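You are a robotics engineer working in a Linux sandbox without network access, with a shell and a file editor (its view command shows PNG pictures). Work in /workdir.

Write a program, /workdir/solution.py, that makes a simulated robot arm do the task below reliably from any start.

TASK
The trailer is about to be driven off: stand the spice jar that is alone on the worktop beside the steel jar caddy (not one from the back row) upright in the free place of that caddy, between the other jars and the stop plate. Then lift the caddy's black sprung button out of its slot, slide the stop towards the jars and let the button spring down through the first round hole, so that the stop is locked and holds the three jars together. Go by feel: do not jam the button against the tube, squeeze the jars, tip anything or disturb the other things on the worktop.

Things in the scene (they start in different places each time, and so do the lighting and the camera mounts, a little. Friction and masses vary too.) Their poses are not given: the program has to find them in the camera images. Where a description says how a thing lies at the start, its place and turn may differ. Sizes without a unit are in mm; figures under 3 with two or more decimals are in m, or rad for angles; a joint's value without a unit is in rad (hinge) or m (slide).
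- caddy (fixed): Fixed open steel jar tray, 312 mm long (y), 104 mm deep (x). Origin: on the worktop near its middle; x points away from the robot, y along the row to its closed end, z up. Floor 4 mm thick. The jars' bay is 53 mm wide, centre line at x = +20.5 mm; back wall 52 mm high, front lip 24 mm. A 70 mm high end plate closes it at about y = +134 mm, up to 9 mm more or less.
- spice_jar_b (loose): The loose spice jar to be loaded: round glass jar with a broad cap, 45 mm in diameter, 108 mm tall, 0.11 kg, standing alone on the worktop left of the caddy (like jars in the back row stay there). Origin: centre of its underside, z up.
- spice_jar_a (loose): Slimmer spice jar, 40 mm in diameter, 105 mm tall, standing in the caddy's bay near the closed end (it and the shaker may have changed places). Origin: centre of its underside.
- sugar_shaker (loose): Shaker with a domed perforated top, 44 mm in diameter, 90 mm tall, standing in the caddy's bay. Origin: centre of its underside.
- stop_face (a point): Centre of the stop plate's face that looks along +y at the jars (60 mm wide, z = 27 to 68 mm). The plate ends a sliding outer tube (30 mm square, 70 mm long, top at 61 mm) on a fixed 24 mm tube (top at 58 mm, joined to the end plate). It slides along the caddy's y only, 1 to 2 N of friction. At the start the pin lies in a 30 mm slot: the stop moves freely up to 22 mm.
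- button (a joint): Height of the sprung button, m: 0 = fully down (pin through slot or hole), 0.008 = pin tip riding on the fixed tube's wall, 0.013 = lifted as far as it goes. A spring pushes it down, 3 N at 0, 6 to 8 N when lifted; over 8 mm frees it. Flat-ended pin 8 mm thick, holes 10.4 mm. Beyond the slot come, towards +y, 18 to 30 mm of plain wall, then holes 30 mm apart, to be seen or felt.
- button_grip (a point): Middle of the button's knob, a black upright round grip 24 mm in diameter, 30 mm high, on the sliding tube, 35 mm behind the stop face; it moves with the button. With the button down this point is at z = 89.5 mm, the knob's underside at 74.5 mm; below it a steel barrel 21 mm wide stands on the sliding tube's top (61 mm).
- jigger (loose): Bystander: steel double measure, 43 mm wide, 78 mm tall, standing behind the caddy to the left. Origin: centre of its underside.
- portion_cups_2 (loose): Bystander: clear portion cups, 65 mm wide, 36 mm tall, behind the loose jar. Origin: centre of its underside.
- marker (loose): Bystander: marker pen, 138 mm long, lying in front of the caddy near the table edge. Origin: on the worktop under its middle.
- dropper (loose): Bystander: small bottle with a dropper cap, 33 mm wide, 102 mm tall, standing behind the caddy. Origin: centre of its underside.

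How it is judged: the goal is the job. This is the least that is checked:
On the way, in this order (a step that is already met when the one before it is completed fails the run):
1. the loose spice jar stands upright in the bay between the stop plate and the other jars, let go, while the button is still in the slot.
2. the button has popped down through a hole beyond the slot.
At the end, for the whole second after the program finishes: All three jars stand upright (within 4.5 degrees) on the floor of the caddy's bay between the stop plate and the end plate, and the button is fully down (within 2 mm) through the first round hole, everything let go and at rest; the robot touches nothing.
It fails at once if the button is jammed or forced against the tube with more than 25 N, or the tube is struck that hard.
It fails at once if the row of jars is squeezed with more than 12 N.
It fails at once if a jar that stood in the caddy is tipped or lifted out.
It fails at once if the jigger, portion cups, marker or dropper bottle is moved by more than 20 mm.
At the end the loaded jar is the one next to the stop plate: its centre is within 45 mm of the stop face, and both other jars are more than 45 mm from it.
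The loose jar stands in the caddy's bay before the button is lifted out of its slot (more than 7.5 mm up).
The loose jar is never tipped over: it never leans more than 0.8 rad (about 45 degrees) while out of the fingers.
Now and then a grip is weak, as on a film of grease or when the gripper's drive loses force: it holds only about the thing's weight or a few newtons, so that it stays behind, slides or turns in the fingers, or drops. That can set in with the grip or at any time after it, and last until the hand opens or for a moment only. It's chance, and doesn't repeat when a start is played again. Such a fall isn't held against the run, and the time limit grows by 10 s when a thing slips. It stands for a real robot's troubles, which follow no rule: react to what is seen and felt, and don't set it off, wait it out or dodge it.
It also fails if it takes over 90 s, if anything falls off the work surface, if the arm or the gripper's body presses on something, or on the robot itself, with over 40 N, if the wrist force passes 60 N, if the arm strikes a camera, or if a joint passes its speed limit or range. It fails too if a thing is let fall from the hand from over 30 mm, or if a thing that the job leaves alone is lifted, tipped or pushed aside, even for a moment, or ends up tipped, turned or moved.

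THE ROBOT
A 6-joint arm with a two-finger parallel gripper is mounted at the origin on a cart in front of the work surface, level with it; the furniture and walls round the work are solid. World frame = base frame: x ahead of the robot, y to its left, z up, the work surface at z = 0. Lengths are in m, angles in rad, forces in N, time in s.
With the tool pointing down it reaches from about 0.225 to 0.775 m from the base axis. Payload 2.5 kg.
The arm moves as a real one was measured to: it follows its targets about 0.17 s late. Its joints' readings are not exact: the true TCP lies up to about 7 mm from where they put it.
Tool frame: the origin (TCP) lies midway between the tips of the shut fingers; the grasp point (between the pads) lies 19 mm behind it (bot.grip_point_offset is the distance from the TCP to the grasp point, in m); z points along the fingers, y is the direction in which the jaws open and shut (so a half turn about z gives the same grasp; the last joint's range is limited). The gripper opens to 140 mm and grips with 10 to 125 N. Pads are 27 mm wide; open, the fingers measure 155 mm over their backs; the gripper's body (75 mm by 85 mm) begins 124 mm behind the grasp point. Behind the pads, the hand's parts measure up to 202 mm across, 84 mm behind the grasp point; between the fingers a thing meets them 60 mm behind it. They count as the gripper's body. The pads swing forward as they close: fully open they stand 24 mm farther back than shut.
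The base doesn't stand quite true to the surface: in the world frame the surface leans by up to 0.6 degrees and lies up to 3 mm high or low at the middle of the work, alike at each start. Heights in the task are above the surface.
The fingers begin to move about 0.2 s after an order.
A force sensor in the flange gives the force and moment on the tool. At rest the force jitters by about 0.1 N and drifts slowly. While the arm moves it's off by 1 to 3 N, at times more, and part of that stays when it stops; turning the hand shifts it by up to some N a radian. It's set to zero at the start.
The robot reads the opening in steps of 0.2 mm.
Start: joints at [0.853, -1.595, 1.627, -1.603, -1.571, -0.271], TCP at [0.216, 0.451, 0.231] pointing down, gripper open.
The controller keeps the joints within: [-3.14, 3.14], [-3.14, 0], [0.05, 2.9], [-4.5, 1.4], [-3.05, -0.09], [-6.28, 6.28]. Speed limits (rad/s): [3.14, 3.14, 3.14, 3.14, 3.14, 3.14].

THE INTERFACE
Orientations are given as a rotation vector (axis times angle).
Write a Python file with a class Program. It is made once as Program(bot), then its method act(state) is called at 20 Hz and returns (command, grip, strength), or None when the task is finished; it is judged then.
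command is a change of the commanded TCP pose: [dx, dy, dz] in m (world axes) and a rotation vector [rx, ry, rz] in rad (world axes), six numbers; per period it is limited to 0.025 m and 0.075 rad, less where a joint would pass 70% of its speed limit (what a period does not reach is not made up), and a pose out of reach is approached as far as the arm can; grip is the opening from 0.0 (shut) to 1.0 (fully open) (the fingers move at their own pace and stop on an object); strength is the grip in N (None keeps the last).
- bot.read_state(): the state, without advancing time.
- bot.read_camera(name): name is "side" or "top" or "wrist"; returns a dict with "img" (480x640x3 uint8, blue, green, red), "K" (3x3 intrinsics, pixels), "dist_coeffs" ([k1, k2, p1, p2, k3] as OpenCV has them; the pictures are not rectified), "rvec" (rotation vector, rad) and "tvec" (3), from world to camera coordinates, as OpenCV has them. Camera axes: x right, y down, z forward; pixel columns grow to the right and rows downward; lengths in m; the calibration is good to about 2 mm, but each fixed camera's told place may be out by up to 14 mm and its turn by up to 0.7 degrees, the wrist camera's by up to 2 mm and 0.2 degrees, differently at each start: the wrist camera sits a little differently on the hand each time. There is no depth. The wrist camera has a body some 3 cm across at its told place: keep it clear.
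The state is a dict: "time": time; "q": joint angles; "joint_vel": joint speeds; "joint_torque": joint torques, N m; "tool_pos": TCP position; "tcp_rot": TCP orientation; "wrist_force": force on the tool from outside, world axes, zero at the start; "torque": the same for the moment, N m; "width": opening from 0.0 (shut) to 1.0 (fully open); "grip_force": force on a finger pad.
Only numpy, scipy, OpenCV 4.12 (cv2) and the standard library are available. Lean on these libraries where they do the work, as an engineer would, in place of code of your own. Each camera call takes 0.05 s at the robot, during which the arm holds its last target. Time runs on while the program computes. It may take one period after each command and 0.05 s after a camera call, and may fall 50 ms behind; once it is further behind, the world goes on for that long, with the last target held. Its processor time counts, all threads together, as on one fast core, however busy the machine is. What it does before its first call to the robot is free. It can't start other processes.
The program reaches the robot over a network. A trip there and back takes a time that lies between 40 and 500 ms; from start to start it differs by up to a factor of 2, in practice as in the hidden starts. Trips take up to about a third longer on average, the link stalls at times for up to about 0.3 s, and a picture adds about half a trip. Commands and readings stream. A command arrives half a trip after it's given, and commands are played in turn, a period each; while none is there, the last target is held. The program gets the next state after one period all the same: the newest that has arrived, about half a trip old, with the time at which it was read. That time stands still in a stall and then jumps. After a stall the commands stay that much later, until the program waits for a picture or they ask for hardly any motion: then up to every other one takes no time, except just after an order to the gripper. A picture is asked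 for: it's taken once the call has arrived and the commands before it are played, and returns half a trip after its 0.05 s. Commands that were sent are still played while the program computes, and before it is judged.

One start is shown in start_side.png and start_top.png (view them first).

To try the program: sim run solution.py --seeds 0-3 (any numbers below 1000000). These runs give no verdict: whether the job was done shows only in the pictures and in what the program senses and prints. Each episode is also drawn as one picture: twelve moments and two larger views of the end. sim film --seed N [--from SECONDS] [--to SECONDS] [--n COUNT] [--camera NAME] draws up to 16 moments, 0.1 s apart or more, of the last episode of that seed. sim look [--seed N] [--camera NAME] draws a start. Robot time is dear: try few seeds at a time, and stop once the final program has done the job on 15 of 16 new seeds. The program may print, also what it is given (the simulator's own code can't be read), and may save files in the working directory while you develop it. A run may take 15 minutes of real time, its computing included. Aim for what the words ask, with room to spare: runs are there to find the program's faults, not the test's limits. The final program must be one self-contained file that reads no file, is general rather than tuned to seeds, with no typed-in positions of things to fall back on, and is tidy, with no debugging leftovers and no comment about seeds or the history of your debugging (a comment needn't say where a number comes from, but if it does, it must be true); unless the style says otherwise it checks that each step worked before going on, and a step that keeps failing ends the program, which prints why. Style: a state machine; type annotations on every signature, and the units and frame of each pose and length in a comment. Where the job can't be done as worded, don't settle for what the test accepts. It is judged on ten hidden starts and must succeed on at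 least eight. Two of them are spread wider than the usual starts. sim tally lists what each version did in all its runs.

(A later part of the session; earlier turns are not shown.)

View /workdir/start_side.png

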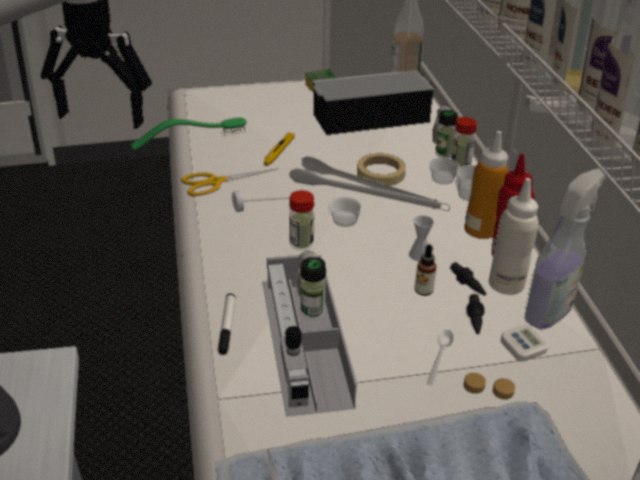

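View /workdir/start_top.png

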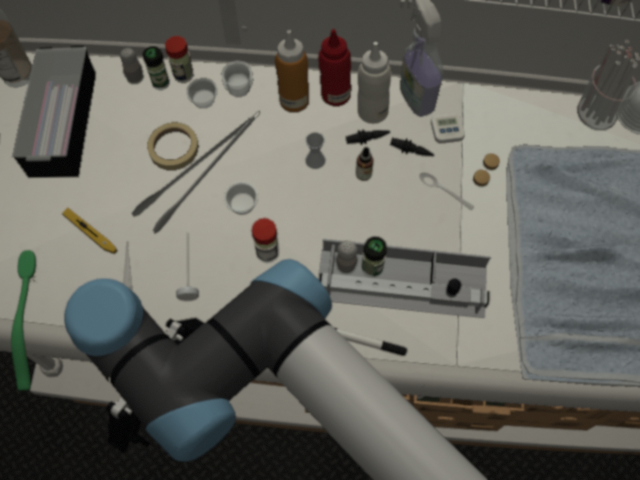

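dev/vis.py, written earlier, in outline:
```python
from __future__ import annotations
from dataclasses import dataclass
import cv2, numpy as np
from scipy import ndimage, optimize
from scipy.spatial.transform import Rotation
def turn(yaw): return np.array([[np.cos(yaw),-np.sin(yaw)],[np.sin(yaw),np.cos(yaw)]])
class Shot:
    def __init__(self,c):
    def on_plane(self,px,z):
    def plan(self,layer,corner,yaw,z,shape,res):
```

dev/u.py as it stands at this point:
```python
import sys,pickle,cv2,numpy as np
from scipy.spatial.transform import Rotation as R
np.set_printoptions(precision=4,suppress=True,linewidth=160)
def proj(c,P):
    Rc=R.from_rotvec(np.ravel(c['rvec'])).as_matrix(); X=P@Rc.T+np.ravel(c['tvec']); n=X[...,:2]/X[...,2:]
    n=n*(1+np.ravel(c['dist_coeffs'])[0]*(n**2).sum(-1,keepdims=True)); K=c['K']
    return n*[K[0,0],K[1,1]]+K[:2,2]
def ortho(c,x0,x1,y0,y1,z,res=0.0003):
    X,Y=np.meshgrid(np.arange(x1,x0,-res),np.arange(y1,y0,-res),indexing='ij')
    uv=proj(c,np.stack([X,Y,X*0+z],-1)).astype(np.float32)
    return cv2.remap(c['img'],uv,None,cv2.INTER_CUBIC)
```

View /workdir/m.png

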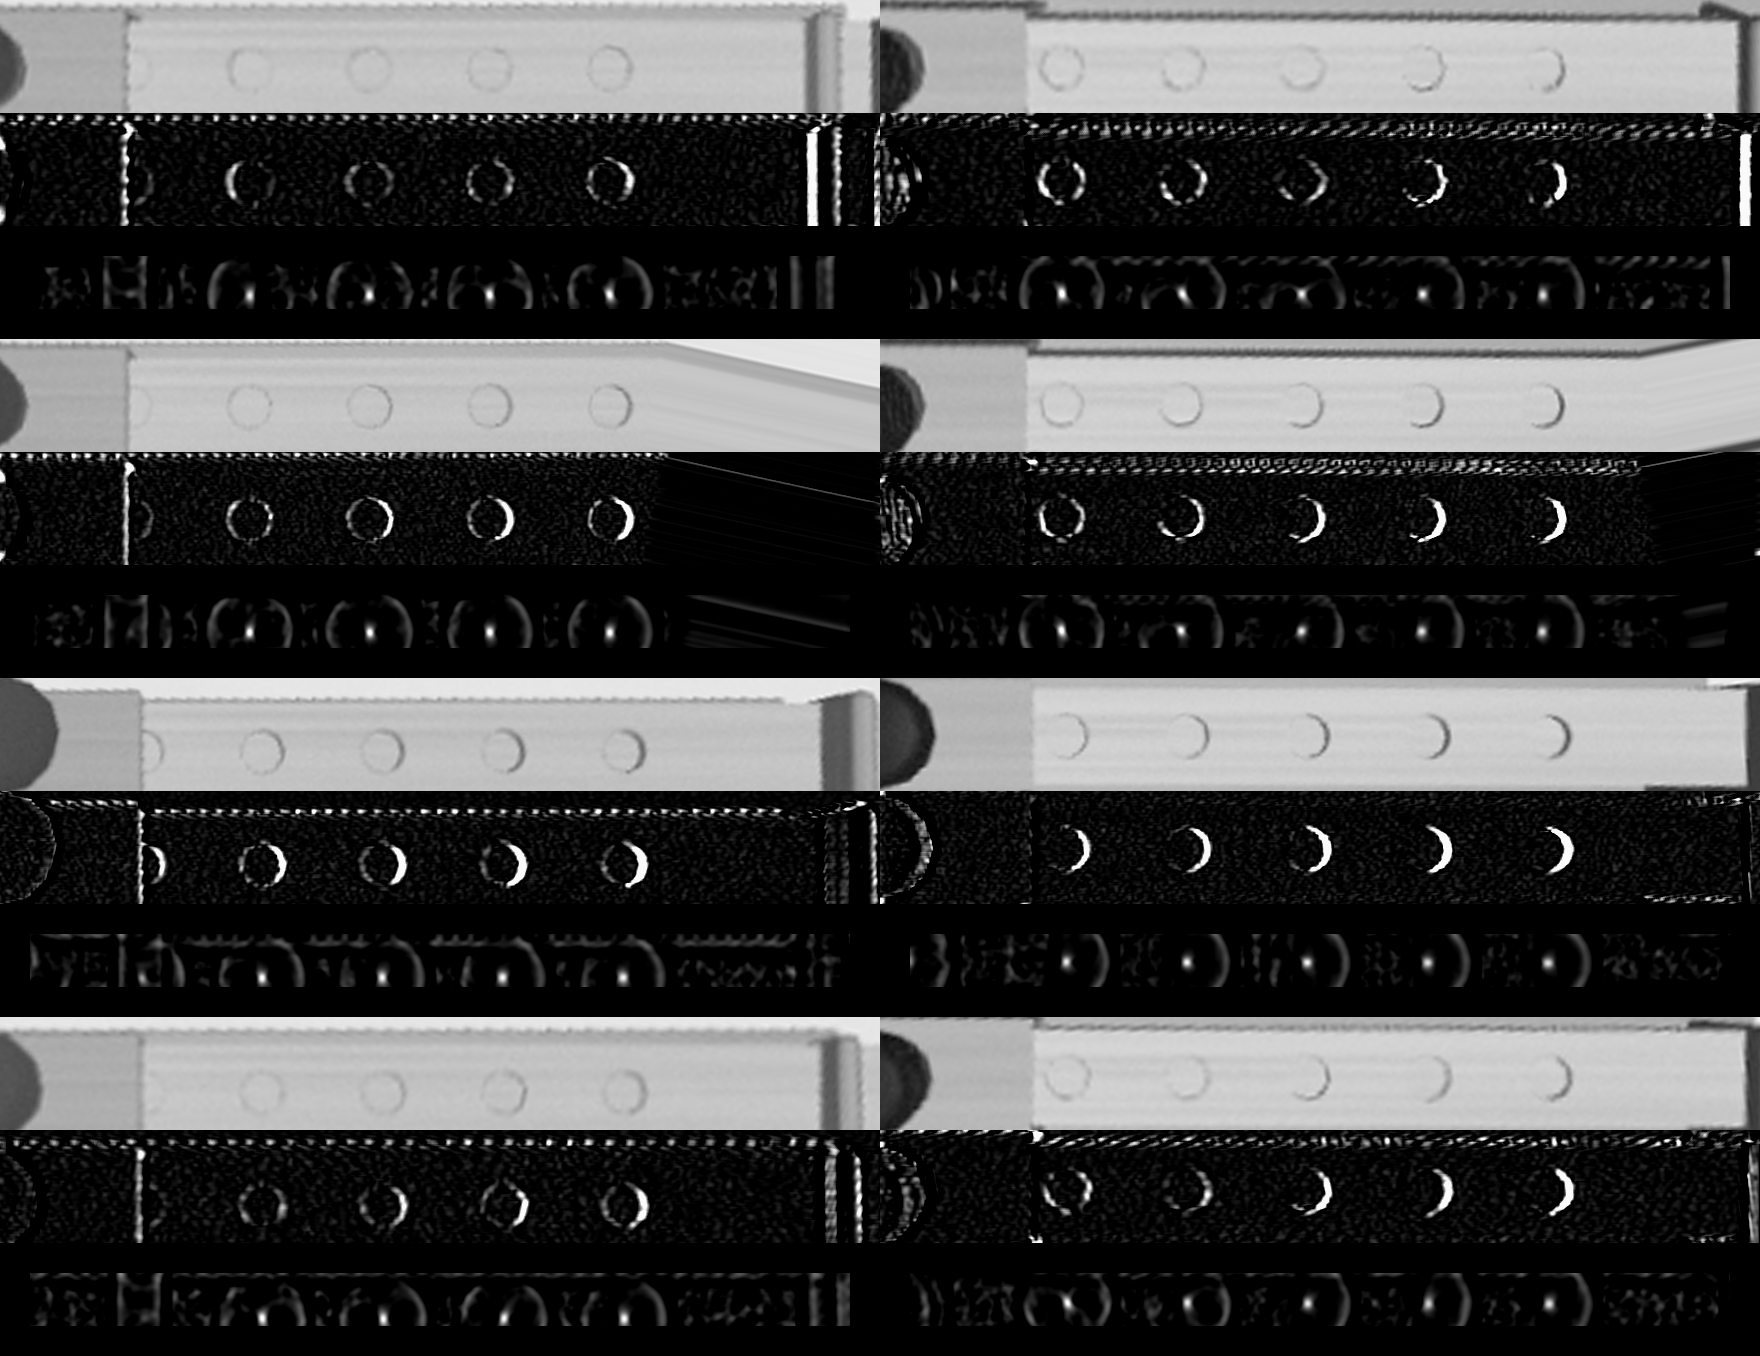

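```bash
cd /workdir; python3 -c "
from dev.u import *
np.set_printoptions(precision=2)
L=pickle.load(open('dev/d_a_243067.pkl','rb'))[1]
for st,p in L[45:112]: print('%.2f'%st['time'],p*1e3,(st['tool_pos']-p)*1e3,st['wrist_force'],'%.3f'%abs(st['joint_vel']).max())
"
cat > dev/t2.py <<'E'
from vis import *
import pickle
out=[]
for f,k,yaw in [('243067',(0.51-175*.00035,0.36-802*.00035),np.radians(11.6)),('230661',(0.57-270*.00035,0.36-882*.00035),np.radians(-10))]:
  P=pickle.load(open(f'dev/d_a_{f}.pkl','rb'))[0][4:6]
  for c in P:
    s=Shot(c); k=np.array(k); sc=holes(s,k,yaw,0); i=np.unravel_index(sc[:,200:400].argmax(),(sc.shape[0],200))[0]; x0=(i+30)*.00025-.014
    out.append(np.hstack([s.plan(s.img,k+turn(yaw)@[x0,0.05],yaw,z,(450,150),.0002) for z in (.004,.024,.052)]))
o=np.vstack([np.hstack(out[:2]),np.hstack(out[2:])]); o[::50,::3]=(0,0,255)
cv2.imwrite('m.png',o)
E
python3 dev/t2.py
```

View /workdir/m.png

```text
2.62 [420. 250. 250.] [-0.1   0.1  -0.02] [ 0.83  1.93 -0.34] 0.006
2.67 [420. 250. 250.] [-0.05  0.05 -0.01] [ 1.18  1.71 -0.31] 0.003
2.73 [420. 250. 250.] [-0.03  0.02 -0.02] [ 0.67  1.88 -0.31] 0.002
2.78 [420. 250. 250.] [-0.03  0.02 -0.01] [1.06 1.99 0.  ] 0.001
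2.83 [420. 250. 250.] [-0.01  0.01 -0.01] [ 0.97  2.05 -0.39] 0.001
3.14 [420.08 248.8  250.  ] [-0.08  1.19 -0.01] [ 0.92  1.78 -0.33] 0.002
3.19 [420.31 245.36 250.  ] [-0.32  4.64 -0.  ] [ 0.97  1.72 -0.36] 0.001
3.23 [420.67 239.96 250.  ] [-0.68 10.04 -0.  ] [ 1.09  1.84 -0.29] 0.001
3.29 [421.14 232.85 250.  ] [-1.14 17.1  -0.  ] [ 1.24  2.33 -0.41] 0.007
3.33 [421.71 224.3  250.  ] [-1.69 25.38  0.01] [ 0.75  2.29 -0.42] 0.028
3.40 [422.36 214.57 250.  ] [-2.24 33.38 -0.01] [1.01 2.35 0.4 ] 0.094
3.45 [423.07 203.92 250.  ] [-2.75 41.16 -0.02] [0.95 2.99 0.21] 0.154
3.49 [423.83 192.62 250.  ] [-3.27 48.86 -0.07] [ 1.32  2.33 -0.75] 0.212
3.54 [424.61 180.92 250.  ] [-3.61 54.81 -0.03] [ 0.48  2.42 -0.92] 0.278
3.60 [425.39 169.08 250.  ] [-3.75 58.07 -0.01] [ 1.26  2.22 -1.  ] 0.351
3.64 [426.17 157.38 250.  ] [-3.99 62.61  0.01] [ 1.81  2.24 -0.97] 0.395
3.69 [426.93 146.08 250.  ] [-4.01 64.35  0.04] [ 0.73  1.77 -0.64] 0.441
3.74 [427.64 135.43 250.  ] [-3.96 64.59  0.04] [1.77 2.24 0.02] 0.478
3.80 [428.29 125.7  250.  ] [-3.68 61.48  0.05] [ 1.92  1.88 -0.07] 0.506
3.85 [428.86 117.15 250.  ] [-3.44 58.69  0.07] [ 1.66  2.12 -0.52] 0.518
3.90 [429.33 110.04 250.  ] [-3.13 54.45  0.07] [ 0.5   1.73 -0.28] 0.518
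3.92 [429.69 104.64 250.  ] [-3.11 54.25  0.07] [ 0.72  1.35 -0.75] 0.512
3.98 [429.92 101.2  250.  ] [-2.62 46.79  0.07] [ 0.47  1.58 -1.  ] 0.494
4.04 [430. 100. 250.] [-1.84 34.48  0.06] [ 1.19  1.76 -0.11] 0.446
4.09 [430. 100. 250.] [-1.3  25.46  0.05] [ 1.34  1.14 -0.42] 0.397
4.15 [430. 100. 250.] [-0.73 16.51  0.1 ] [1.56 0.69 0.31] 0.320
4.19 [430. 100. 250.] [-0.49 11.38  0.04] [ 0.96  0.3  -0.14] 0.255
4.24 [430. 100. 250.] [-0.25  6.8   0.03] [ 1.37  0.9  -0.1 ] 0.175
4.28 [430. 100. 250.] [-0.12  4.26  0.02] [ 1.15  1.23 -0.33] 0.117
4.35 [430. 100. 250.] [-0.04  1.94  0.02] [0.78 1.63 0.19] 0.059
4.39 [430. 100. 250.] [-0.02  1.18  0.01] [ 0.86  1.46 -0.07] 0.034
4.44 [430. 100. 250.] [-0.01  0.64  0.  ] [ 1.11  1.36 -0.09] 0.020
4.49 [430. 100. 250.] [-0.    0.35  0.01] [ 1.11  1.73 -0.27] 0.011
4.53 [430. 100. 250.] [-0.01  0.21  0.01] [ 1.08  1.67 -0.34] 0.007
4.59 [430. 100. 250.] [-0.   0.1  0. ] [ 1.1   1.62 -0.51] 0.002
4.64 [430. 100. 250.] [0.   0.06 0.  ] [ 1.09  1.54 -0.06] 0.004
4.69 [430. 100. 250.] [-0.02  0.04 -0.01] [ 0.97  1.47 -0.22] 0.002
4.75 [430. 100. 250.] [-0.    0.01 -0.  ] [ 1.21  1.92 -0.15] 0.001
5.03 [430.    99.33 248.32] [-0.    0.66  1.68] [ 1.13  1.66 -0.26] 0.002
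5.08 [430.    97.45 243.63] [-0.    2.55  6.37] [ 1.01  1.94 -0.1 ] 0.001
5.11 [430.    94.59 236.48] [-0.    5.4  13.52] [ 1.28  1.39 -0.08] 0.002
5.18 [430.    90.97 227.42] [ 0.03  8.96 22.45] [0.99 1.89 0.44] 0.023
5.23 [430.   86.8 217. ] [ 0.09 12.8  32.04] [1.21 2.54 0.8 ] 0.081
5.28 [430.    82.3  205.76] [ 0.17 16.56 41.53] [1.69 1.92 1.26] 0.158
5.33 [430.    77.7  194.24] [ 0.29 19.29 48.42] [0.76 2.   1.07] 0.279
5.38 [430.   73.2 183. ] [ 0.38 21.35 53.59] [0.97 1.58 0.78] 0.379
5.42 [430.    69.03 172.58] [ 0.43 22.94 57.58] [1.14 1.61 0.25] 0.442
5.47 [430.    65.41 163.52] [ 0.5  23.59 59.2 ] [1.01 1.9  0.81] 0.492
5.53 [430.    62.55 156.37] [ 0.57 21.11 52.97] [1.81 1.67 0.96] 0.534
5.57 [430.    60.67 151.68] [ 0.59 20.17 50.6 ] [2.6  2.05 0.94] 0.542
5.62 [430.  60. 150.] [ 0.55 15.91 39.88] [0.9  1.81 0.01] 0.536
5.67 [430.  60. 150.] [ 0.48 11.88 29.79] [ 1.63  1.76 -0.44] 0.498
5.72 [430.  60. 150.] [ 0.31  8.34 20.81] [ 1.1   1.45 -0.89] 0.421
5.78 [430.  60. 150.] [ 0.17  5.44 13.53] [ 0.94  1.65 -1.03] 0.334
5.83 [430.  60. 150.] [-0.02  3.02  7.38] [ 1.31  1.14 -0.82] 0.218
5.88 [430.  60. 150.] [-0.1   1.9   4.56] [ 0.98  1.1  -0.75] 0.147
5.93 [430.  60. 150.] [-0.1   0.95  2.3 ] [ 1.23  1.42 -0.43] 0.079
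5.97 [430.  60. 150.] [-0.03  0.59  1.44] [ 0.57  1.51 -0.08] 0.050
6.03 [430.  60. 150.] [-0.04  0.28  0.7 ] [0.97 1.15 0.33] 0.027
6.08 [430.  60. 150.] [-0.04  0.17  0.41] [1.16 1.4  0.4 ] 0.015
6.13 [430.  60. 150.] [-0.02  0.08  0.21] [1.44 1.76 0.16] 0.008
6.17 [430.  60. 150.] [-0.01  0.05  0.13] [0.93 1.59 0.13] 0.005
6.23 [430.  60. 150.] [-0.01  0.03  0.07] [ 1.29  1.69 -0.13] 0.003
6.28 [430.  60. 150.] [-0.01  0.01  0.03] [ 1.03  1.67 -0.17] 0.002
6.33 [430.  60. 150.] [-0.01 -0.    0.02] [0.81 2.04 0.11] 0.002
6.61 [429.96  60.05 150.  ] [ 0.03 -0.06  0.  ] [1.07 1.71 0.15] 0.002
6.66 [429.85  60.2  150.  ] [ 0.15 -0.21 -0.  ] [0.83 1.59 0.03] 0.002
```

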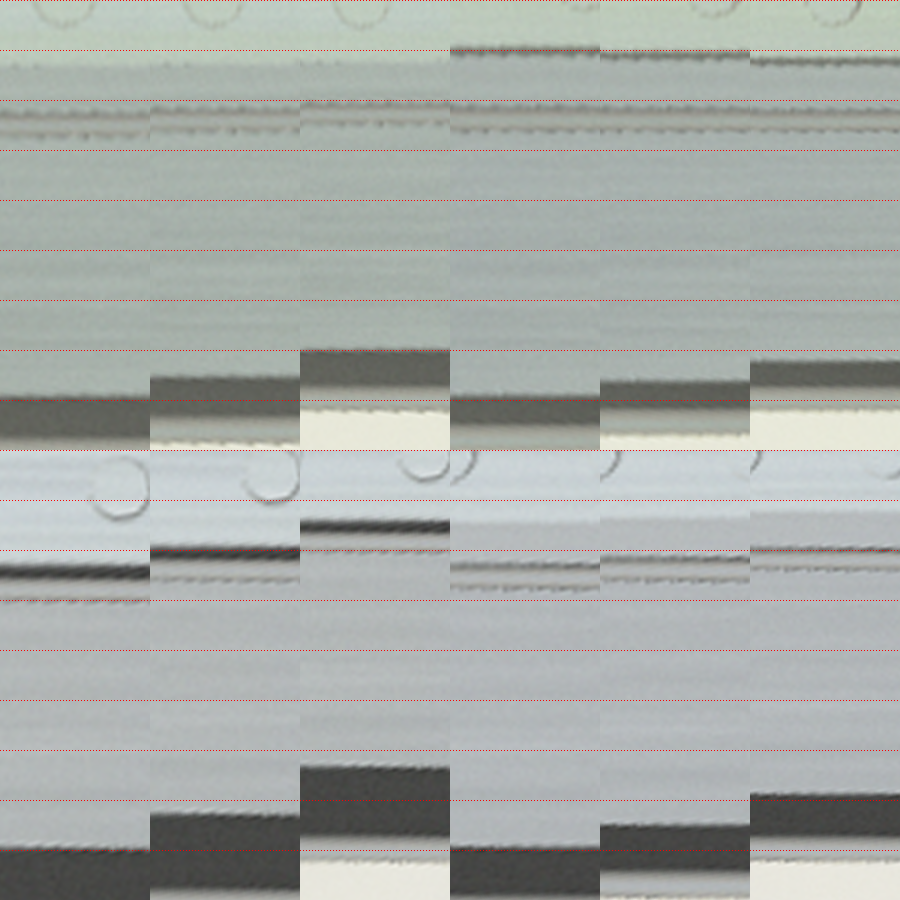

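```bash
cd /workdir; cat > solution.py <<'E'
"""Load the loose spice jar into the caddy, then lock the stop in the first round hole.

Units are m, rad, N and s. Unless a comment says otherwise, positions are in the world (base)
frame as the joint readings give it, and a yaw is a turn about world z. Heights of things are
above the worktop. The rail frame lies on the axis of the caddy's fixed tube with its origin at
the first round hole: "across" is the caddy's x, "along" is its y (towards the end plate).
"""

from collections import deque
from collections.abc import Callable, Generator
from enum import Enum, auto
from itertools import combinations
from typing import Any, NamedTuple

import cv2
import numpy as np
from scipy import ndimage, optimize
from scipy.spatial.transform import Rotation

Array = np.ndarray
Steps = Generator[Array, None, Any]  # yields one pose change per period

# Sizes and heights of the things, m.
JAR_RADIUS = 0.0225
JAR_HEIGHT = 0.108
CAP_HEIGHT = 0.018
SLIM_JAR_TOP = 0.109
ROW_LENGTH = 0.129  # the three jars side by side
FLOOR_TOP = 0.004
BAY_ACROSS = 0.052  # the bay's centre line, rail frame
KNOB_RADIUS = 0.012
KNOB_HEIGHT = 0.030
KNOB_TOP = 0.1045  # with the button down
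PIN_TO_FACE = 0.035
HOLE_RADIUS = 0.0052
HOLE_PITCH = 0.030
HOLE_LEVEL = 0.057  # within the tube's top wall
BUTTON_RIDING = 0.008  # button height with the pin on the wall
BUTTON_CARRIED = 0.011
BUTTON_ENTERED = 0.005

# The robot.
PERIOD = 0.05  # s
MAX_OPENING = 0.140  # m
JAR_OPENING = 0.075  # m
KNOB_OPENING = 0.042  # m
JAR_GRIP = 30.0  # N
KNOB_GRIP = 15.0  # N
JAR_DEPTH = 0.034  # TCP below the top of the held cap, m
KNOB_DEPTH = 0.027  # TCP below the top of the held knob, m
HOVER = 0.135  # TCP height at which the empty hand clears the jars, m
TRAVEL_SPEED = 0.35  # m/s
TURN_SPEED = 1.4  # rad/s
# TCP positions from which the wrist camera searches the worktop, world frame, m.
SURVEY_POSES = ((0.46, 0.25, 0.33), (0.56, 0.30, 0.33), (0.36, 0.30, 0.33), (0.46, 0.05, 0.33))
# TCP offset (across, along) that puts the wrist camera over a point with the jaws along the rail, m.
VIEW_OFFSET = np.array([-0.079, 0.017])
MAX_FAILURES = 4


def turn(yaw: float) -> Array:
    """2x2 matrix of a turn by yaw (rad)."""
    return Rotation.from_euler("z", yaw).as_matrix()[:2, :2]


def pointing_down(yaw: float) -> Rotation:
    """Tool orientation with the fingers down and tool x at yaw (rad) in the world frame."""
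    return Rotation.from_euler("xz", [np.pi, yaw])


class Rail(NamedTuple):
    """Pose of the rail frame."""

    origin: Array  # the first round hole, world xy, m
    yaw: float  # of the caddy's x axis, rad
    ground: float  # world z of the worktop under the caddy, m

    def to_world(self, across: float, along: float, height: float) -> Array:
        """World xyz (m) of a point in the rail frame (m)."""
        return np.r_[self.origin + turn(self.yaw) @ [across, along], self.ground + height]

    def to_rail(self, point: Array) -> Array:
        """(across, along) in m of a world point (m)."""
        return (point[:2] - self.origin) @ turn(self.yaw)


class Shot:
    """A wrist picture and the geometry that relates it to the world frame."""

    def __init__(self, camera: dict[str, Any], correction: Array) -> None:
        """correction is added to the camera's told place (world xyz, m)."""
        self.colour = camera["img"].astype(np.float32)
        self.grey = cv2.cvtColor(self.colour, cv2.COLOR_BGR2GRAY)
        self.intrinsics = np.asarray(camera["K"], float)
        self.distortion = np.asarray(camera["dist_coeffs"], float)
        self.rotation = Rotation.from_rotvec(np.ravel(camera["rvec"])).as_matrix()
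        self.eye = correction - self.rotation.T @ np.ravel(camera["tvec"])  # world xyz, m

    def on_level(self, pixels: Array, z: float) -> Array:
        """World xy (m) at which the rays through the pixels pass world height z (m)."""
        pixels = np.asarray(pixels, float).reshape(-1, 1, 2)
        flat = cv2.undistortPoints(pixels, self.intrinsics, self.distortion).reshape(-1, 2)
        rays = np.c_[flat, np.ones(len(flat))] @ self.rotation
        return self.eye[:2] + rays[:, :2] * (z - self.eye[2]) / rays[:, 2:]

    def relevel(self, points: Array, z_from: float, z_to: float) -> Array:
        """Move world xy points (m) along their rays from one world height (m) to another."""
        return self.eye[:2] + (points - self.eye[:2]) * (self.eye[2] - z_to) / (self.eye[2] - z_from)

    def strip(self, image: Array, start: Array, yaw: float, size: tuple[float, float], step: float) -> Array:
        """Plan view of a level strip of size (width, length) in m, at step m per pixel.

        Its middle row begins at start (world xyz, m). Columns grow with the y axis, and rows with
        the x axis, of a frame turned by yaw (rad).
        """
        half, columns = round(size[0] / 2 / step), round(size[1] / step)
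        across, along = np.c_[turn(yaw).T * step, np.zeros(2)]
        to_camera = self.rotation @ np.column_stack([along, across, start - half * across - self.eye])
        maps = cv2.initUndistortRectifyMap(
            self.intrinsics, self.distortion, np.linalg.inv(to_camera), np.eye(3),
            (columns, 2 * half + 1), cv2.CV_32FC1,
        )
        return cv2.remap(image, *maps, cv2.INTER_CUBIC, borderMode=cv2.BORDER_REPLICATE)


def outlines(mask: Array, min_area: float) -> list[Array]:
    """Outlines (pixels) of the blobs of a mask that cover at least min_area pixels."""
    clean = cv2.morphologyEx(mask.astype(np.uint8), cv2.MORPH_OPEN, np.ones((3, 3), np.uint8))
    contours, _ = cv2.findContours(clean, cv2.RETR_LIST, cv2.CHAIN_APPROX_NONE)
    return [c[:, 0].astype(float) for c in contours if -cv2.contourArea(c, oriented=True) >= min_area]


def sharpen(outline: Array, layer: Array) -> Array:
    """Move a convex outline (pixels) to where the layer falls off outwards, to below a pixel."""
    outward = outline - outline.mean(axis=0)
    outward /= np.linalg.norm(outward, axis=1, keepdims=True) + 1e-9
    offsets = np.linspace(-2.0, 3.0, 11)
    samples = outline[:, None] + offsets[:, None] * outward[:, None]
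    profiles = ndimage.map_coordinates(layer, [samples[..., 1], samples[..., 0]], order=1, mode="nearest")
    fall = np.maximum(-np.diff(profiles), 0.0) ** 2 + 1e-9
    shift = fall @ (offsets[1:] + offsets[:-1]) / 2 / fall.sum(axis=1)
    return outline + shift[:, None] * outward


class Cylinder(NamedTuple):
    """An upright cylinder fitted to a silhouette."""

    centre: Array  # world xy, m
    radius: float  # m
    misfit: float  # m


def fit_cylinder(shot: Shot, outline: Array, top: float, height: float) -> Cylinder:
    """Fit the top rim and the flanks of a cylinder with its top at world z (m) and a height (m)."""
    upper = shot.on_level(outline, top)
    run = shot.on_level(outline, top - height) - upper

    def depth(centre: Array) -> Array:
        """Share of the height at which each ray comes nearest to the axis."""
        return np.sum((centre - upper) * run, axis=1) / (np.sum(run**2, axis=1) + 1e-12)

    def gaps(guess: Array, used: Array) -> Array:
        nearest = upper + np.clip(depth(guess[:2]), 0, 1)[:, None] * run
        return (np.linalg.norm(nearest - guess[:2], axis=1) - guess[2])[used]

    middle = (upper + run / 2).mean(axis=0)
    guess = np.r_[middle, np.linalg.norm(upper - middle, axis=1).mean()]
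    # Seen at a slant, the lower rim blends into what the cylinder stands on.
    slanted = np.linalg.norm(run, axis=1) > 0.1 * height
    used = ~(slanted & (depth(middle) > 1))
    fit = optimize.least_squares(gaps, guess, args=(used,), loss="soft_l1", f_scale=0.0003, max_nfev=25)
    return Cylinder(fit.x[:2], float(fit.x[2]), float(np.percentile(np.abs(fit.fun), 75)))


def find_caps(shot: Shot, top: float) -> list[Array]:
    """Top centres (world xyz, m) of upright red caps; their size corrects the guessed height top (m)."""
    blue, green, red = cv2.split(shot.colour)
    redness = (red - np.maximum(blue, green)) / (red + 20.0)
    caps = []
    for outline in outlines((redness > 0.3) & (green - blue < 0.25 * red), 300):
        fit = fit_cylinder(shot, sharpen(outline, redness), top, CAP_HEIGHT)
        z = shot.eye[2] - (shot.eye[2] - top) * JAR_RADIUS / fit.radius
        if fit.misfit < 0.04 * fit.radius:
            caps.append(np.r_[shot.relevel(fit.centre, top, z), z])
    return caps


def find_knobs(shot: Shot, top: float) -> list[Array]:
    """World xy (m) of the black knob-sized cylinders with their top at world z (m), best first."""
    surroundings = cv2.morphologyEx(shot.grey, cv2.MORPH_CLOSE, np.ones((71, 71), np.uint8))
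    fits = []
    for outline in outlines(shot.grey < 0.6 * surroundings - 10, 150):
        sides = cv2.minAreaRect(shot.on_level(outline, top).astype(np.float32))[1]
        if min(sides) > 1.5 * KNOB_RADIUS and max(sides) < 4.5 * KNOB_RADIUS:
            fit = fit_cylinder(shot, sharpen(outline, -shot.grey), top, KNOB_HEIGHT)
            if abs(fit.radius - KNOB_RADIUS) < 0.0015 and fit.misfit < 0.0008:
                fits.append(fit)
    return [fit.centre for fit in sorted(fits, key=lambda fit: fit.misfit)]


def spot_caddy(shot: Shot) -> tuple[Array, float] | None:
    """Rough knob place (world xy, m) and caddy yaw (rad), from the knob and the slim jar's green lid."""
    blue, green, red = cv2.split(shot.colour)
    patches = sorted(outlines(green - np.maximum(blue, red) > 0.2 * green + 5, 40), key=len, reverse=True)
    for knob in find_knobs(shot, KNOB_TOP):
        for patch in patches:
            to_lid = shot.on_level(patch, SLIM_JAR_TOP).mean(axis=0) - knob
            distance = np.linalg.norm(to_lid)
            if 0.10 < distance < 0.24:
                yaw = np.arctan2(to_lid[1], to_lid[0]) - np.arccos(BAY_ACROSS / distance)
                if abs(yaw) < 0.8:
                    return knob, float(yaw)
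    return None


def find_holes(shot: Shot, knob: Array, yaw: float) -> Array | None:
    """World xy (m, at HOLE_LEVEL) of the row of holes ahead of the knob (world xy, m), nearest first."""
    step, margin = 0.00025, 30  # m per pixel; pixels
    strip = shot.strip(shot.grey, np.r_[knob, HOLE_LEVEL], yaw, (0.06, 0.21), step)
    rims = np.minimum(cv2.morphologyEx(strip, cv2.MORPH_BLACKHAT, np.ones((1, 13), np.uint8)), 25)
    radii = np.hypot(*np.mgrid[-margin:margin + 1, -margin:margin + 1]) * step
    ring = np.exp(-0.5 * ((radii - HOLE_RADIUS) / 0.0005) ** 2).astype(np.float32)
    score = np.pad(cv2.matchTemplate(rims, ring, cv2.TM_CCOEFF_NORMED), margin)
    peaks = []
    for row, column in np.argwhere((score == ndimage.maximum_filter(score, 41)) & (score > 0.25)):
        crest = np.maximum(score[row - 4:row + 5, column - 4:column + 5] - 0.75 * score[row, column], 0)
        peaks.append(np.add(ndimage.center_of_mass(crest), (row - 4 - len(strip) // 2, column - 4)) * step)
        peaks[-1] = np.r_[peaks[-1], score[row, column]]
    if len(peaks) < 3:
        return None
    table = np.array(sorted(peaks, key=lambda peak: peak[1]))
    places, scores = table[:, :2], table[:, 2]
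    best = np.zeros(len(places), bool)
    for first, last in combinations(places, 2):
        span = last - first
        count = round(span[1] / HOLE_PITCH)
        if count >= 2 and abs(np.linalg.norm(span) / count / HOLE_PITCH - 1) < 0.05:
            index = np.round((places[:, 1] - first[1]) / span[1] * count)
            agree = np.linalg.norm(places - first - np.outer(index, span / count), axis=1) < 0.0007
            if scores[agree].sum() > scores[best].sum():
                best = agree
    return knob + places[best] @ turn(yaw).T if best.sum() >= 3 else None


def fit_hole_row(views: list[tuple[Shot, Array]], yaw: float) -> tuple[Rail, Array, float]:
    """Fit the holes seen with the hand at yaw (rad) and a quarter turn further.

    Returns a rail with its origin at one of the holes, the camera's place error (world xy with
    the hand at yaw, m) and the largest residual (m).
    """
    anchor = views[0][1][0]
    span = views[0][1][-1] - anchor
    heading = np.arctan2(-span[0], span[1])

    def residuals(guess: Array) -> Array:
        errors = []
        for quarter, (shot, holes) in enumerate(views):
            index = np.round((holes - anchor) @ turn(heading)[:, 1] / HOLE_PITCH)
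            seen = shot.relevel(holes, HOLE_LEVEL, HOLE_LEVEL + guess[3]) + turn(quarter * np.pi / 2) @ guess[4:]
            errors.append(seen - guess[:2] - np.outer(index * HOLE_PITCH, turn(guess[2])[:, 1]))
        return np.concatenate(errors).ravel()

    fit = optimize.least_squares(residuals, np.r_[anchor, heading, 0.0, 0.0, 0.0], method="lm")
    return Rail(fit.x[:2], float(fit.x[2]), float(fit.x[3])), fit.x[4:], float(np.abs(fit.fun).max())


def plain_until(shot: Shot, rail: Rail, across: float, along: float, height: float) -> float | None:
    """How far along (rail frame, m) the plain steel that begins at a rail frame point (m) goes."""
    step, reach = 0.0005, 6  # m per pixel; pixels
    colours = shot.strip(shot.colour, rail.to_world(across, along, height), rail.yaw, (0.003, 0.2), step).mean(axis=0)
    change = np.abs(colours[reach:] / (colours[:-reach] + 1e-6) - 1).max(axis=1)
    edges = np.flatnonzero(change > 0.13)
    return along + float(edges[0] + reach) * step if len(edges) else None


class State(Enum):
    """States of the job."""

    SURVEY = auto()
    MEASURE_CADDY = auto()
    LOCATE_JAR = auto()
    PICK_JAR = auto()
    CARRY_JAR = auto()
    PLACE_JAR = auto()
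    CHECK_BUTTON = auto()
    LIFT_BUTTON = auto()
    SLIDE_STOP = auto()
    SEAT_BUTTON = auto()
    RELEASE_BUTTON = auto()
    DONE = auto()
    FAILED = auto()


class Arm:
    """Motion and sensing primitives; the generators yield one command per period."""

    def __init__(self, bot: Any) -> None:
        self.bot = bot
        self.state = bot.read_state()
        self.target = np.array(self.state["tool_pos"], float)  # commanded TCP, world xyz, m
        self.attitude = Rotation.from_rotvec(self.state["tcp_rot"])  # commanded, world frame
        self.opening = MAX_OPENING  # commanded, m
        self.strength = JAR_GRIP  # N
        self.camera_error = np.zeros(3)  # true minus told camera place, tool frame, m
        self.forces: deque[Array] = deque([np.zeros(3)], maxlen=8)  # latest readings, world axes, N

    def update(self, state: dict[str, Any]) -> None:
        """Take in a reading, unless it repeats the last one."""
        if state["time"] > self.state["time"]:
            self.state = state
            self.forces.append(np.array(state["wrist_force"], float))

    def force(self, count: int = 2) -> Array:
        """Mean of the latest force readings, world axes, N."""
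        return np.mean(list(self.forces)[-count:], axis=0)

    def position(self) -> Array:
        """TCP as read, world xyz, m."""
        return np.array(self.state["tool_pos"], float)

    def width(self) -> float:
        """Opening as read, m."""
        return self.state["width"] * MAX_OPENING

    def look(self) -> Shot:
        """Take a wrist picture."""
        return Shot(self.bot.read_camera("wrist"), self.attitude.apply(self.camera_error))

    def wait(self, seconds: float, until: Callable[[], bool] | None = None) -> Steps:
        """Hold still for a span of robot time (s); returns True as soon as until() holds."""
        end = self.state["time"] + seconds
        while self.state["time"] < end:
            yield np.zeros(6)
            if until is not None and until():
                return True
        return False

    def rest_force(self) -> Steps:
        """Hold still and return the mean force, world axes, N."""
        yield from self.wait(0.3)
        return self.force(6)

    def move(
        self, goal: Array, yaw: float | None = None, speed: float = TRAVEL_SPEED,
        guard: Callable[[], bool] | None = None, tolerance: float | None = 0.0003,
    ) -> Steps:
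        """Go straight to goal (world xyz, m) and yaw (rad) at up to speed (m/s).

        Waits until the TCP is within tolerance (m), if one is given. Returns True if the guard
        stopped the move; the target is then taken back to where the arm was at that moment.
        """
        shift = np.asarray(goal, float) - self.target
        twist = np.zeros(3) if yaw is None else (pointing_down(yaw) * self.attitude.inv()).as_rotvec()
        duration = max(np.linalg.norm(shift) / speed, np.linalg.norm(twist) / TURN_SPEED, PERIOD)
        ramp = np.hanning(4 + round(6 * speed / TRAVEL_SPEED))[1:-1]
        profile = np.convolve(np.ones(int(np.ceil(duration / PERIOD))), ramp)

        def stopped() -> bool:
            return guard is not None and guard()

        def arrived() -> bool:
            near = np.linalg.norm(self.position() - self.target) < tolerance
            return near and np.abs(self.state["joint_vel"]).max() < 40 * tolerance

        for share in profile / profile.sum():
            if stopped():
                break
            self.target = self.target + share * shift
            self.attitude = Rotation.from_rotvec(share * twist) * self.attitude
            yield share * np.r_[shift, twist]
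        if tolerance is not None and not stopped():
            yield from self.wait(1.5, lambda: arrived() or stopped())
        if not stopped():
            return False
        back = self.position() - self.target
        count = int(np.linalg.norm(back) / (TRAVEL_SPEED * PERIOD)) + 1
        for _ in range(count):
            self.target = self.target + back / count
            yield np.r_[back / count, np.zeros(3)]
        return True

    def rise(self, z: float) -> Steps:
        """Go straight up to at least world height z (m), without waiting for the arm."""
        if self.target[2] < z - 0.001:
            yield from self.move(np.r_[self.target[:2], z], tolerance=None)

    def open(self, opening: float) -> Steps:
        """Set the jaws to an opening (m); returns whether they got there."""
        self.opening = opening
        return (yield from self.wait(2.5, lambda: abs(self.width() - opening) < 0.003))

    def grasp(self, size: float, strength: float) -> Steps:
        """Shut the jaws with a strength (N); returns whether they hold a thing of this size (m)."""
        self.opening, self.strength = 0.0, strength
        yield from self.wait(3.0, lambda: self.width() < size + 0.003)
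        yield from self.wait(0.3)
        return abs(self.width() - size) < 0.005


class Program:
    """State machine for the job: each state's method returns the next state."""

    def __init__(self, bot: Any) -> None:
        self.arm = Arm(bot)
        self.state = State.SURVEY
        self.failures = dict.fromkeys(State, 0)
        self.sighting: tuple[Array, float] | None = None  # knob (world xy, m) and caddy yaw (rad)
        self.rail: Rail | None = None
        self.cap: Array | None = None  # top centre of the loose jar, world xyz, m
        self.free_end = 0.0  # where the other jars begin, along the rail, m
        self.pin = 0.0  # the button's place along the rail, m
        self.button = 0.0  # the button's height when last seen, m
        self.knob_bias = np.zeros(2)  # of the slanted view of the knob, rail frame, m
        self.button_down_z = 0.0  # world z of the TCP with the held button fully down, m
        self.tare = np.zeros(3)  # force reading without contact, world axes, N
        self.steps = self.run()

    def act(self, state: dict[str, Any]) -> tuple[Array, float, float] | None:
        """One control period."""
        self.arm.update(state)
        command = next(self.steps, None)
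        return None if command is None else (command, self.arm.opening / MAX_OPENING, self.arm.strength)

    def run(self) -> Steps:
        """Run states until the job is done or given up."""
        handlers = {
            State.SURVEY: self.survey,
            State.MEASURE_CADDY: self.measure_caddy,
            State.LOCATE_JAR: self.locate_jar,
            State.PICK_JAR: self.pick_jar,
            State.CARRY_JAR: self.carry_jar,
            State.PLACE_JAR: self.place_jar,
            State.CHECK_BUTTON: self.check_button,
            State.LIFT_BUTTON: self.lift_button,
            State.SLIDE_STOP: self.slide_stop,
            State.SEAT_BUTTON: self.seat_button,
            State.RELEASE_BUTTON: self.release_button,
        }
        while self.state in handlers:
            self.state = yield from handlers[self.state]()

    def retry(self, reason: str, state: State) -> State:
        """Count a failure of the current state; go on with another unless it keeps failing."""
        self.failures[self.state] += 1
        give_up = self.failures[self.state] >= MAX_FAILURES
        print(f"{self.state.name}: {reason}; {'giving up' if give_up else 'trying again'}")
        return State.FAILED if give_up else state

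    def load(self, count: int = 2) -> Array:
        """Force on the tool since the tare, as (across, along, up) in the rail frame, N."""
        force = self.arm.force(count) - self.tare
        return np.r_[force[:2] @ turn(self.rail.yaw), force[2]]

    def survey(self) -> Steps:
        """Find the caddy and the red-capped jar beside it from high above."""
        for pose in SURVEY_POSES:
            yield from self.arm.move(np.array(pose), 0.0, tolerance=0.002)
            shot = self.arm.look()
            self.sighting = self.sighting or spot_caddy(shot)
            if self.sighting is None:
                continue
            knob, yaw = self.sighting
            closed_end = knob + turn(yaw) @ [0.0, 0.2]
            caps = [cap for cap in find_caps(shot, JAR_HEIGHT) if abs(cap[2] - JAR_HEIGHT) < 0.05]
            places = [shot.relevel(cap[:2], cap[2], JAR_HEIGHT) for cap in caps]
            places = [place for place in places if np.linalg.norm(place) < 0.82]
            if places:
                self.cap = np.r_[min(places, key=lambda place: np.linalg.norm(place - closed_end)), JAR_HEIGHT]
                return State.MEASURE_CADDY if self.rail is None else State.LOCATE_JAR
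        return self.retry("no caddy in sight" if self.sighting is None else "no upright jar in sight", State.SURVEY)

    def measure_caddy(self) -> Steps:
        """Measure rail, button and free place; two hand yaws also give the camera's place error."""
        arm = self.arm
        knob, yaw = self.sighting
        viewpoint = np.r_[knob + turn(yaw) @ VIEW_OFFSET, HOVER + 0.01 * self.failures[self.state]]
        arm.opening = KNOB_OPENING
        views = []
        for quarter in (0, 1):
            yield from arm.move(viewpoint, yaw + quarter * np.pi / 2)
            shot = arm.look()
            holes = find_holes(shot, knob, yaw)
            if holes is None:
                self.sighting = None
                return self.retry("the tube's holes are not seen", State.SURVEY)
            views.append((shot, holes))
        row, camera_error, misfit = fit_hole_row(views, yaw)
        above, slanted = views[0][0], views[1][0]
        above.eye[:2] += camera_error
        slanted.eye[:2] += turn(np.pi / 2) @ camera_error

        knobs = [self.knob_on(row, shot) for shot in (above, slanted)]
        if misfit > 0.001 or np.linalg.norm(camera_error) > 0.007 or any(knob is None for knob in knobs):
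            return self.retry("the two views of the tube disagree", State.MEASURE_CADDY)
        pin = knobs[0][1]
        end_plate = plain_until(above, row, -0.0085, pin + 0.15, HOLE_LEVEL)
        free_end = plain_until(above, row, BAY_ACROSS, pin + 0.06, FLOOR_TOP)
        if end_plate is None or free_end is None or free_end - pin - PIN_TO_FACE < 2 * JAR_RADIUS + 0.003:
            return self.retry("no free place is seen in the bay", State.MEASURE_CADDY)

        # The sliding tube may hide the first hole: it is the one that just leaves room for the jars.
        first = HOLE_PITCH * round((end_plate - ROW_LENGTH - PIN_TO_FACE - 0.005) / HOLE_PITCH)
        self.rail = row._replace(origin=row.to_world(0.0, first, 0.0)[:2])
        self.pin, self.free_end = pin - first, free_end - first
        self.knob_bias = knobs[1] - [0.0, pin]
        arm.camera_error = pointing_down(yaw).inv().apply(np.r_[camera_error, 0.0])
        dbg('caddy',self.rail,'cam',camera_error*1e3,'misfit',misfit*1e3,'n',[len(v[1]) for v in views],'knobs',np.ravel(knobs)*1e3,'pin,free,end',np.array([self.pin,self.free_end,end_plate-first])*1e3,'coarse yaw',yaw)
        return State.LOCATE_JAR

    @staticmethod
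    def knob_on(rail: Rail, shot: Shot) -> Array | None:
        """Where the knob's top appears (rail frame, m) if the button is taken to be down."""
        places = (rail.to_rail(knob) for knob in find_knobs(shot, rail.ground + KNOB_TOP))
        return next((place for place in places if abs(place[0]) < 0.008 and abs(place[1]) < 0.14), None)

    def see_cap(self, expected: Array, reach: float) -> Array | None:
        """Look for the cap's top (world xyz, m) within reach (m) sideways of where it is expected."""
        caps = find_caps(self.arm.look(), expected[2])
        dbg('caps',[(c-expected)*1e3 for c in caps])
        return next((cap for cap in caps if np.linalg.norm((cap - expected)[:2]) < reach), None)

    def see_held_cap(self) -> Array | None:
        """Top centre of the held cap relative to the TCP, world axes, m."""
        cap = self.see_cap(self.arm.target + [0.0, 0.0, JAR_DEPTH], 0.02)
        return None if cap is None else cap - self.arm.target

    def jar_lost(self) -> bool:
        """Whether the jaws have shut past the jar's size."""
        return self.arm.width() < 2 * JAR_RADIUS - 0.008

    def locate_jar(self) -> Steps:
        """Look straight down on the jar, and decide whether it still has to be loaded."""
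        arm, rail = self.arm, self.rail
        yaw = rail.yaw + np.pi / 2
        yield from arm.rise(rail.ground + HOVER)
        arm.opening = JAR_OPENING
        yield from arm.move(np.r_[self.cap[:2] + turn(yaw) @ VIEW_OFFSET, rail.ground + HOVER], yaw)
        cap = self.see_cap(self.cap, 0.06)
        if cap is None or abs(cap[2] - rail.ground - JAR_HEIGHT) > 0.02:
            return self.retry("the jar is not standing where it was expected", State.SURVEY)
        self.cap = cap
        across, along = rail.to_rail(cap)
        dbg('jar',cap,across,along,cap[2]-rail.ground)
        loaded = abs(across - BAY_ACROSS) < 0.007 and self.pin + PIN_TO_FACE < along < self.free_end
        return State.CHECK_BUTTON if loaded else State.PICK_JAR

    def pick_jar(self) -> Steps:
        """Grip the cap, lift it a little and check that it came along."""
        arm = self.arm
        grasp = self.cap - [0.0, 0.0, JAR_DEPTH]
        yield from arm.move(np.r_[grasp[:2], arm.target[2]], tolerance=0.003)
        self.tare = arm.force(4)
        if (yield from arm.move(grasp, speed=0.1, guard=lambda: self.load()[2] > 8.0, tolerance=0.001)):
            return self.retry("the fingers met something on the way down", State.LOCATE_JAR)
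        if (yield from arm.grasp(2 * JAR_RADIUS, JAR_GRIP)):
            yield from arm.move(grasp + [0.0, 0.0, 0.015], speed=0.1, tolerance=0.001)
            held = self.see_held_cap()
            if held is not None and held[2] > JAR_DEPTH - 0.005 and not self.jar_lost():
                return State.CARRY_JAR
            yield from self.set_down(grasp[2] - 0.001, 0.01)
        yield from arm.open(JAR_OPENING)
        return self.retry("the jar is not held firmly", State.LOCATE_JAR)

    def set_down(self, lowest: float, speed: float) -> Steps:
        """Sink at speed (m/s) to world z lowest (m) at most; returns whether support was felt."""
        self.tare = yield from self.arm.rest_force()
        goal = np.r_[self.arm.target[:2], lowest]
        return (yield from self.arm.move(goal, speed=speed, guard=lambda: self.load()[2] > 2.0))

    def carry_jar(self) -> Steps:
        """Take the jar over the other jars to above the free place."""
        arm, rail = self.arm, self.rail
        middle = (self.pin + PIN_TO_FACE + self.free_end) / 2
        along = max(middle, self.free_end - JAR_RADIUS - 0.009)
        self.cap = rail.to_world(BAY_ACROSS, along, FLOOR_TOP + JAR_HEIGHT)
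        z = rail.ground + SLIM_JAR_TOP + 0.025 + JAR_HEIGHT - JAR_DEPTH
        yield from arm.rise(z)
        yield from arm.move(np.r_[self.cap[:2], z], tolerance=0.001)
        return State.PLACE_JAR

    def place_jar(self) -> Steps:
        """Lower the jar until the floor is felt, and let go."""
        arm = self.arm
        held = self.see_held_cap()
        if held is None or self.jar_lost():
            return self.retry("the jar has slipped out of the hand", State.SURVEY)
        goal = self.cap - held
        yield from arm.move(np.r_[goal[:2], arm.target[2]], speed=0.05, tolerance=None)
        self.tare = arm.force(4)
        yield from arm.move(goal + [0.0, 0.0, 0.005], speed=0.15, guard=lambda: self.load()[2] > 6.0, tolerance=0.001)
        landed = yield from self.set_down(goal[2] - 0.008, 0.005)
        dbg('landed',landed,(arm.target[2]-goal[2])*1e3)
        yield from arm.open(JAR_OPENING - 0.01)
        return State.LOCATE_JAR

    def check_button(self) -> Steps:
        """See the button's place and height at a slant, and decide whether the stop is locked."""
        arm, rail = self.arm, self.rail
        arm.opening = KNOB_OPENING
        yield from arm.move(rail.to_world(*(VIEW_OFFSET + [0.0, self.pin]), HOVER))
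        yield from arm.open(KNOB_OPENING)
        shot = arm.look()
        seen = self.knob_on(rail, shot)
        if seen is None:
            return self.retry("the knob is not seen", State.CHECK_BUTTON)
        # The knob's top is where its ray crosses the upright plane through the tube's axis.
        seen, eye = seen - self.knob_bias, rail.to_rail(shot.eye)
        share = seen[0] / (seen[0] - eye[0])
        drop = shot.eye[2] - rail.ground - KNOB_TOP
        self.button = BUTTON_RIDING if share * drop > BUTTON_RIDING / 2 else 0.0
        self.pin = seen[1] + (eye[1] - seen[1]) * self.button / drop
        dbg('button h',share*drop*1e3,'pin',self.pin*1e3)
        if self.button == 0.0 and abs(self.pin) < HOLE_RADIUS:
            print("The jar is loaded and the stop is locked in the first hole.")
            return State.DONE
        return State.LIFT_BUTTON

    def lift_button(self) -> Steps:
        """Grip the knob across the rail, pull it up and feel for the spring."""
        arm, rail = self.arm, self.rail
        grasp = rail.to_world(0.0, self.pin, KNOB_TOP + self.button - KNOB_DEPTH)
        self.button_down_z = grasp[2] - self.button
        yield from arm.move(np.r_[grasp[:2], arm.target[2]], tolerance=0.003)
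        self.tare = arm.force(4)
        if (yield from arm.move(grasp, speed=0.1, guard=lambda: self.load()[2] > 8.0)):
            return self.retry("the fingers met something on the way down", State.RELEASE_BUTTON)
        self.tare = yield from arm.rest_force()
        if not (yield from arm.grasp(2 * KNOB_RADIUS, KNOB_GRIP)):
            return self.retry("the knob is not between the fingers", State.RELEASE_BUTTON)
        top = np.r_[arm.target[:2], self.button_down_z + BUTTON_CARRIED]
        yield from arm.move(top, speed=0.015, guard=lambda: self.load()[2] < -13.0)
        yield from arm.rest_force()
        if self.load(6)[2] > -4.0:
            return self.retry("the spring's pull is not felt", State.RELEASE_BUTTON)
        return State.SLIDE_STOP

    def slide_stop(self) -> Steps:
        """Carry the lifted button to the first hole, feeling for resistance and for a slip."""
        arm, rail = self.arm, self.rail
        goal = arm.target + np.r_[turn(rail.yaw) @ [0.0, -self.pin], 0.0]
        stopped = yield from arm.move(goal, speed=0.01, guard=lambda: self.load()[1] < -9.0 or self.load()[2] > -3.0)
        self.pin = rail.to_rail(arm.target)[1]
        if stopped:
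            return self.retry("the stop resists or the knob has slipped", State.RELEASE_BUTTON)
        return State.SEAT_BUTTON

    def seat_button(self) -> Steps:
        """Let the button down: the spring keeps pulling only if the pin enters the hole."""
        arm = self.arm
        goal = np.r_[arm.target[:2], self.button_down_z + BUTTON_ENTERED]
        if (yield from arm.move(goal, speed=0.005, guard=lambda: self.load()[2] > -1.0)):
            return self.retry("the pin does not find the hole", State.RELEASE_BUTTON)
        return State.RELEASE_BUTTON

    def release_button(self) -> Steps:
        """Let the button spring down, and take the hand away."""
        if not (yield from self.arm.open(KNOB_OPENING)):
            return self.retry("the jaws do not open", State.RELEASE_BUTTON)
        yield from self.arm.rise(self.rail.ground + HOVER)
        return State.CHECK_BUTTON
E
cat > dev/wrap.py <<'E'

import pickle
np.set_printoptions(precision=3,suppress=True,linewidth=200)
_P=Program; _T=[0]
def dbg(*a): print('  [%.1f]'%_T[0],*[round(float(x),4) if isinstance(x,(float,np.floating)) else x for x in a])
class _Bot:
    def __init__(s,b): s.b=b; s.pics=[]
    def read_state(s): return s.b.read_state()
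    def read_camera(s,n):
        c=s.b.read_camera(n); c['name']=n; c['t']=_T[0]; s.pics.append(c); return c
class Program(_P):
    def __init__(s,bot): s.b=_Bot(bot); s.log=[]; s.last=None; s.seq=[]; super().__init__(s.b)
    def act(s,st):
        _T[0]=st['time']
        try: r=super().act(st)
        except Exception:
            import traceback; print(traceback.format_exc()); r=None
        s.log.append((st,s.arm.target.copy(),s.state.name,s.tare.copy()))
        if s.state!=s.last: s.last=s.state; s.seq.append('%s %.1f'%(s.state.name,st['time']))
        if r is None:
            i=int(s.b.pics[0]['img'].sum())%100000; print(' | '.join(s.seq),'  log',i)
            pickle.dump((s.b.pics,s.log,tuple(s.rail) if s.rail else None),open('dev/r_%d.pkl'%i,'wb'))
        return r
E
cat > dev/run.sh <<'E'
cd /workdir; cat solution.py dev/wrap.py $2 > dev/test.py; sim run dev/test.py --seeds $1
E
cat > dev/lg.py <<'E'
from u import *
np.set_printoptions(precision=2,formatter={'float':'{:7.2f}'.format})
_,L,rail=pickle.load(open(f'dev/r_{sys.argv[1]}.pkl','rb')); M=R.from_euler('z',rail[1]).as_matrix(); o=np.r_[rail[0],rail[2]]
for st,p,n,t in L[::int(sys.argv[4])]:
    if float(sys.argv[2])<=st['time']<=float(sys.argv[3]): print('%.2f'%st['time'],n[:8],(p-o)@M*1e3,(st['tool_pos']-o)@M*1e3,(st['wrist_force']-t)@M,'%.1f %.1f'%(st['width']*140,st['grip_force']))
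E
cat > dev/t3.py <<'E'
import sys; sys.path.insert(0,'.')
from solution import *
import pickle,time
np.set_printoptions(precision=4,suppress=True,linewidth=200)
for f in ['243067','230661']:
  P=[Shot(c,np.zeros(3)) for c in pickle.load(open(f'dev/d_a_{f}.pkl','rb'))[0][2:]]
  for s in P:
    t=time.time();print(spot_caddy(s),find_caps(s,.108),time.time()-t)
  k,y=spot_caddy(P[4]); t=time.time()
  V=[(s,find_holes(s,k,y)) for s in (P[3],P[2])]; print([len(v[1]) for v in V])
  row,e,m=fit_hole_row(V,0);print(row,e,m,time.time()-t); P[3].eye[:2]+=e
  kn=Program.knob_on(row,P[3]);print(kn,plain_until(P[3],row,-.0085,kn[1]+.15,.057),plain_until(P[3],row,.052,kn[1]+.06,.004))
E
python3 dev/t3.py
```

```text
(array([0.4525, 0.0808]), 0.2169650016784035) [array([0.3707, 0.4268, 0.1019])] 0.10010051727294922
(array([0.4518, 0.0784]), 0.23946358838242854) [] 0.042757511138916016
(array([0.4513, 0.0784]), 0.2225136707363502) [] 0.044687747955322266
(array([0.4527, 0.0801]), 0.213525747835964) [] 0.06473994255065918
(array([0.453 , 0.0812]), 0.22208812557797475) [array([0.3706, 0.4324, 0.1027])] 0.07129120826721191
[5, 4]
Rail(origin=array([0.4472, 0.1127]), yaw=0.20363593218489137, ground=0.0005132501324190028) [ 0.0012 -0.0021] 9.924571866860854e-05 0.040496826171875
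[-0.0004 -0.0353] 0.16918619620400596 0.07818619620400596
(array([0.4777, 0.0568]), -0.16824735487966813) [array([0.62  , 0.3525, 0.1009])] 0.06321477890014648
(array([0.4776, 0.0542]), -0.16315012974610466) [] 0.0348973274230957
(array([0.4768, 0.0542]), -0.140631783975544) [] 0.03491854667663574
(array([0.4758, 0.0544]), -0.16175712423450062) [] 0.04127025604248047
(array([0.4761, 0.0553]), -0.16987445137087698) [] 0.04326772689819336
[5, 5]
Rail(origin=array([0.4855, 0.097 ]), yaw=-0.17715412582037868, ground=0.000837997308925312) [ 0.0015 -0.    ] 0.00014794225142930606 0.03280830383300781
[-0.0005 -0.0433] 0.16922386339521792 0.07722386339521792
```

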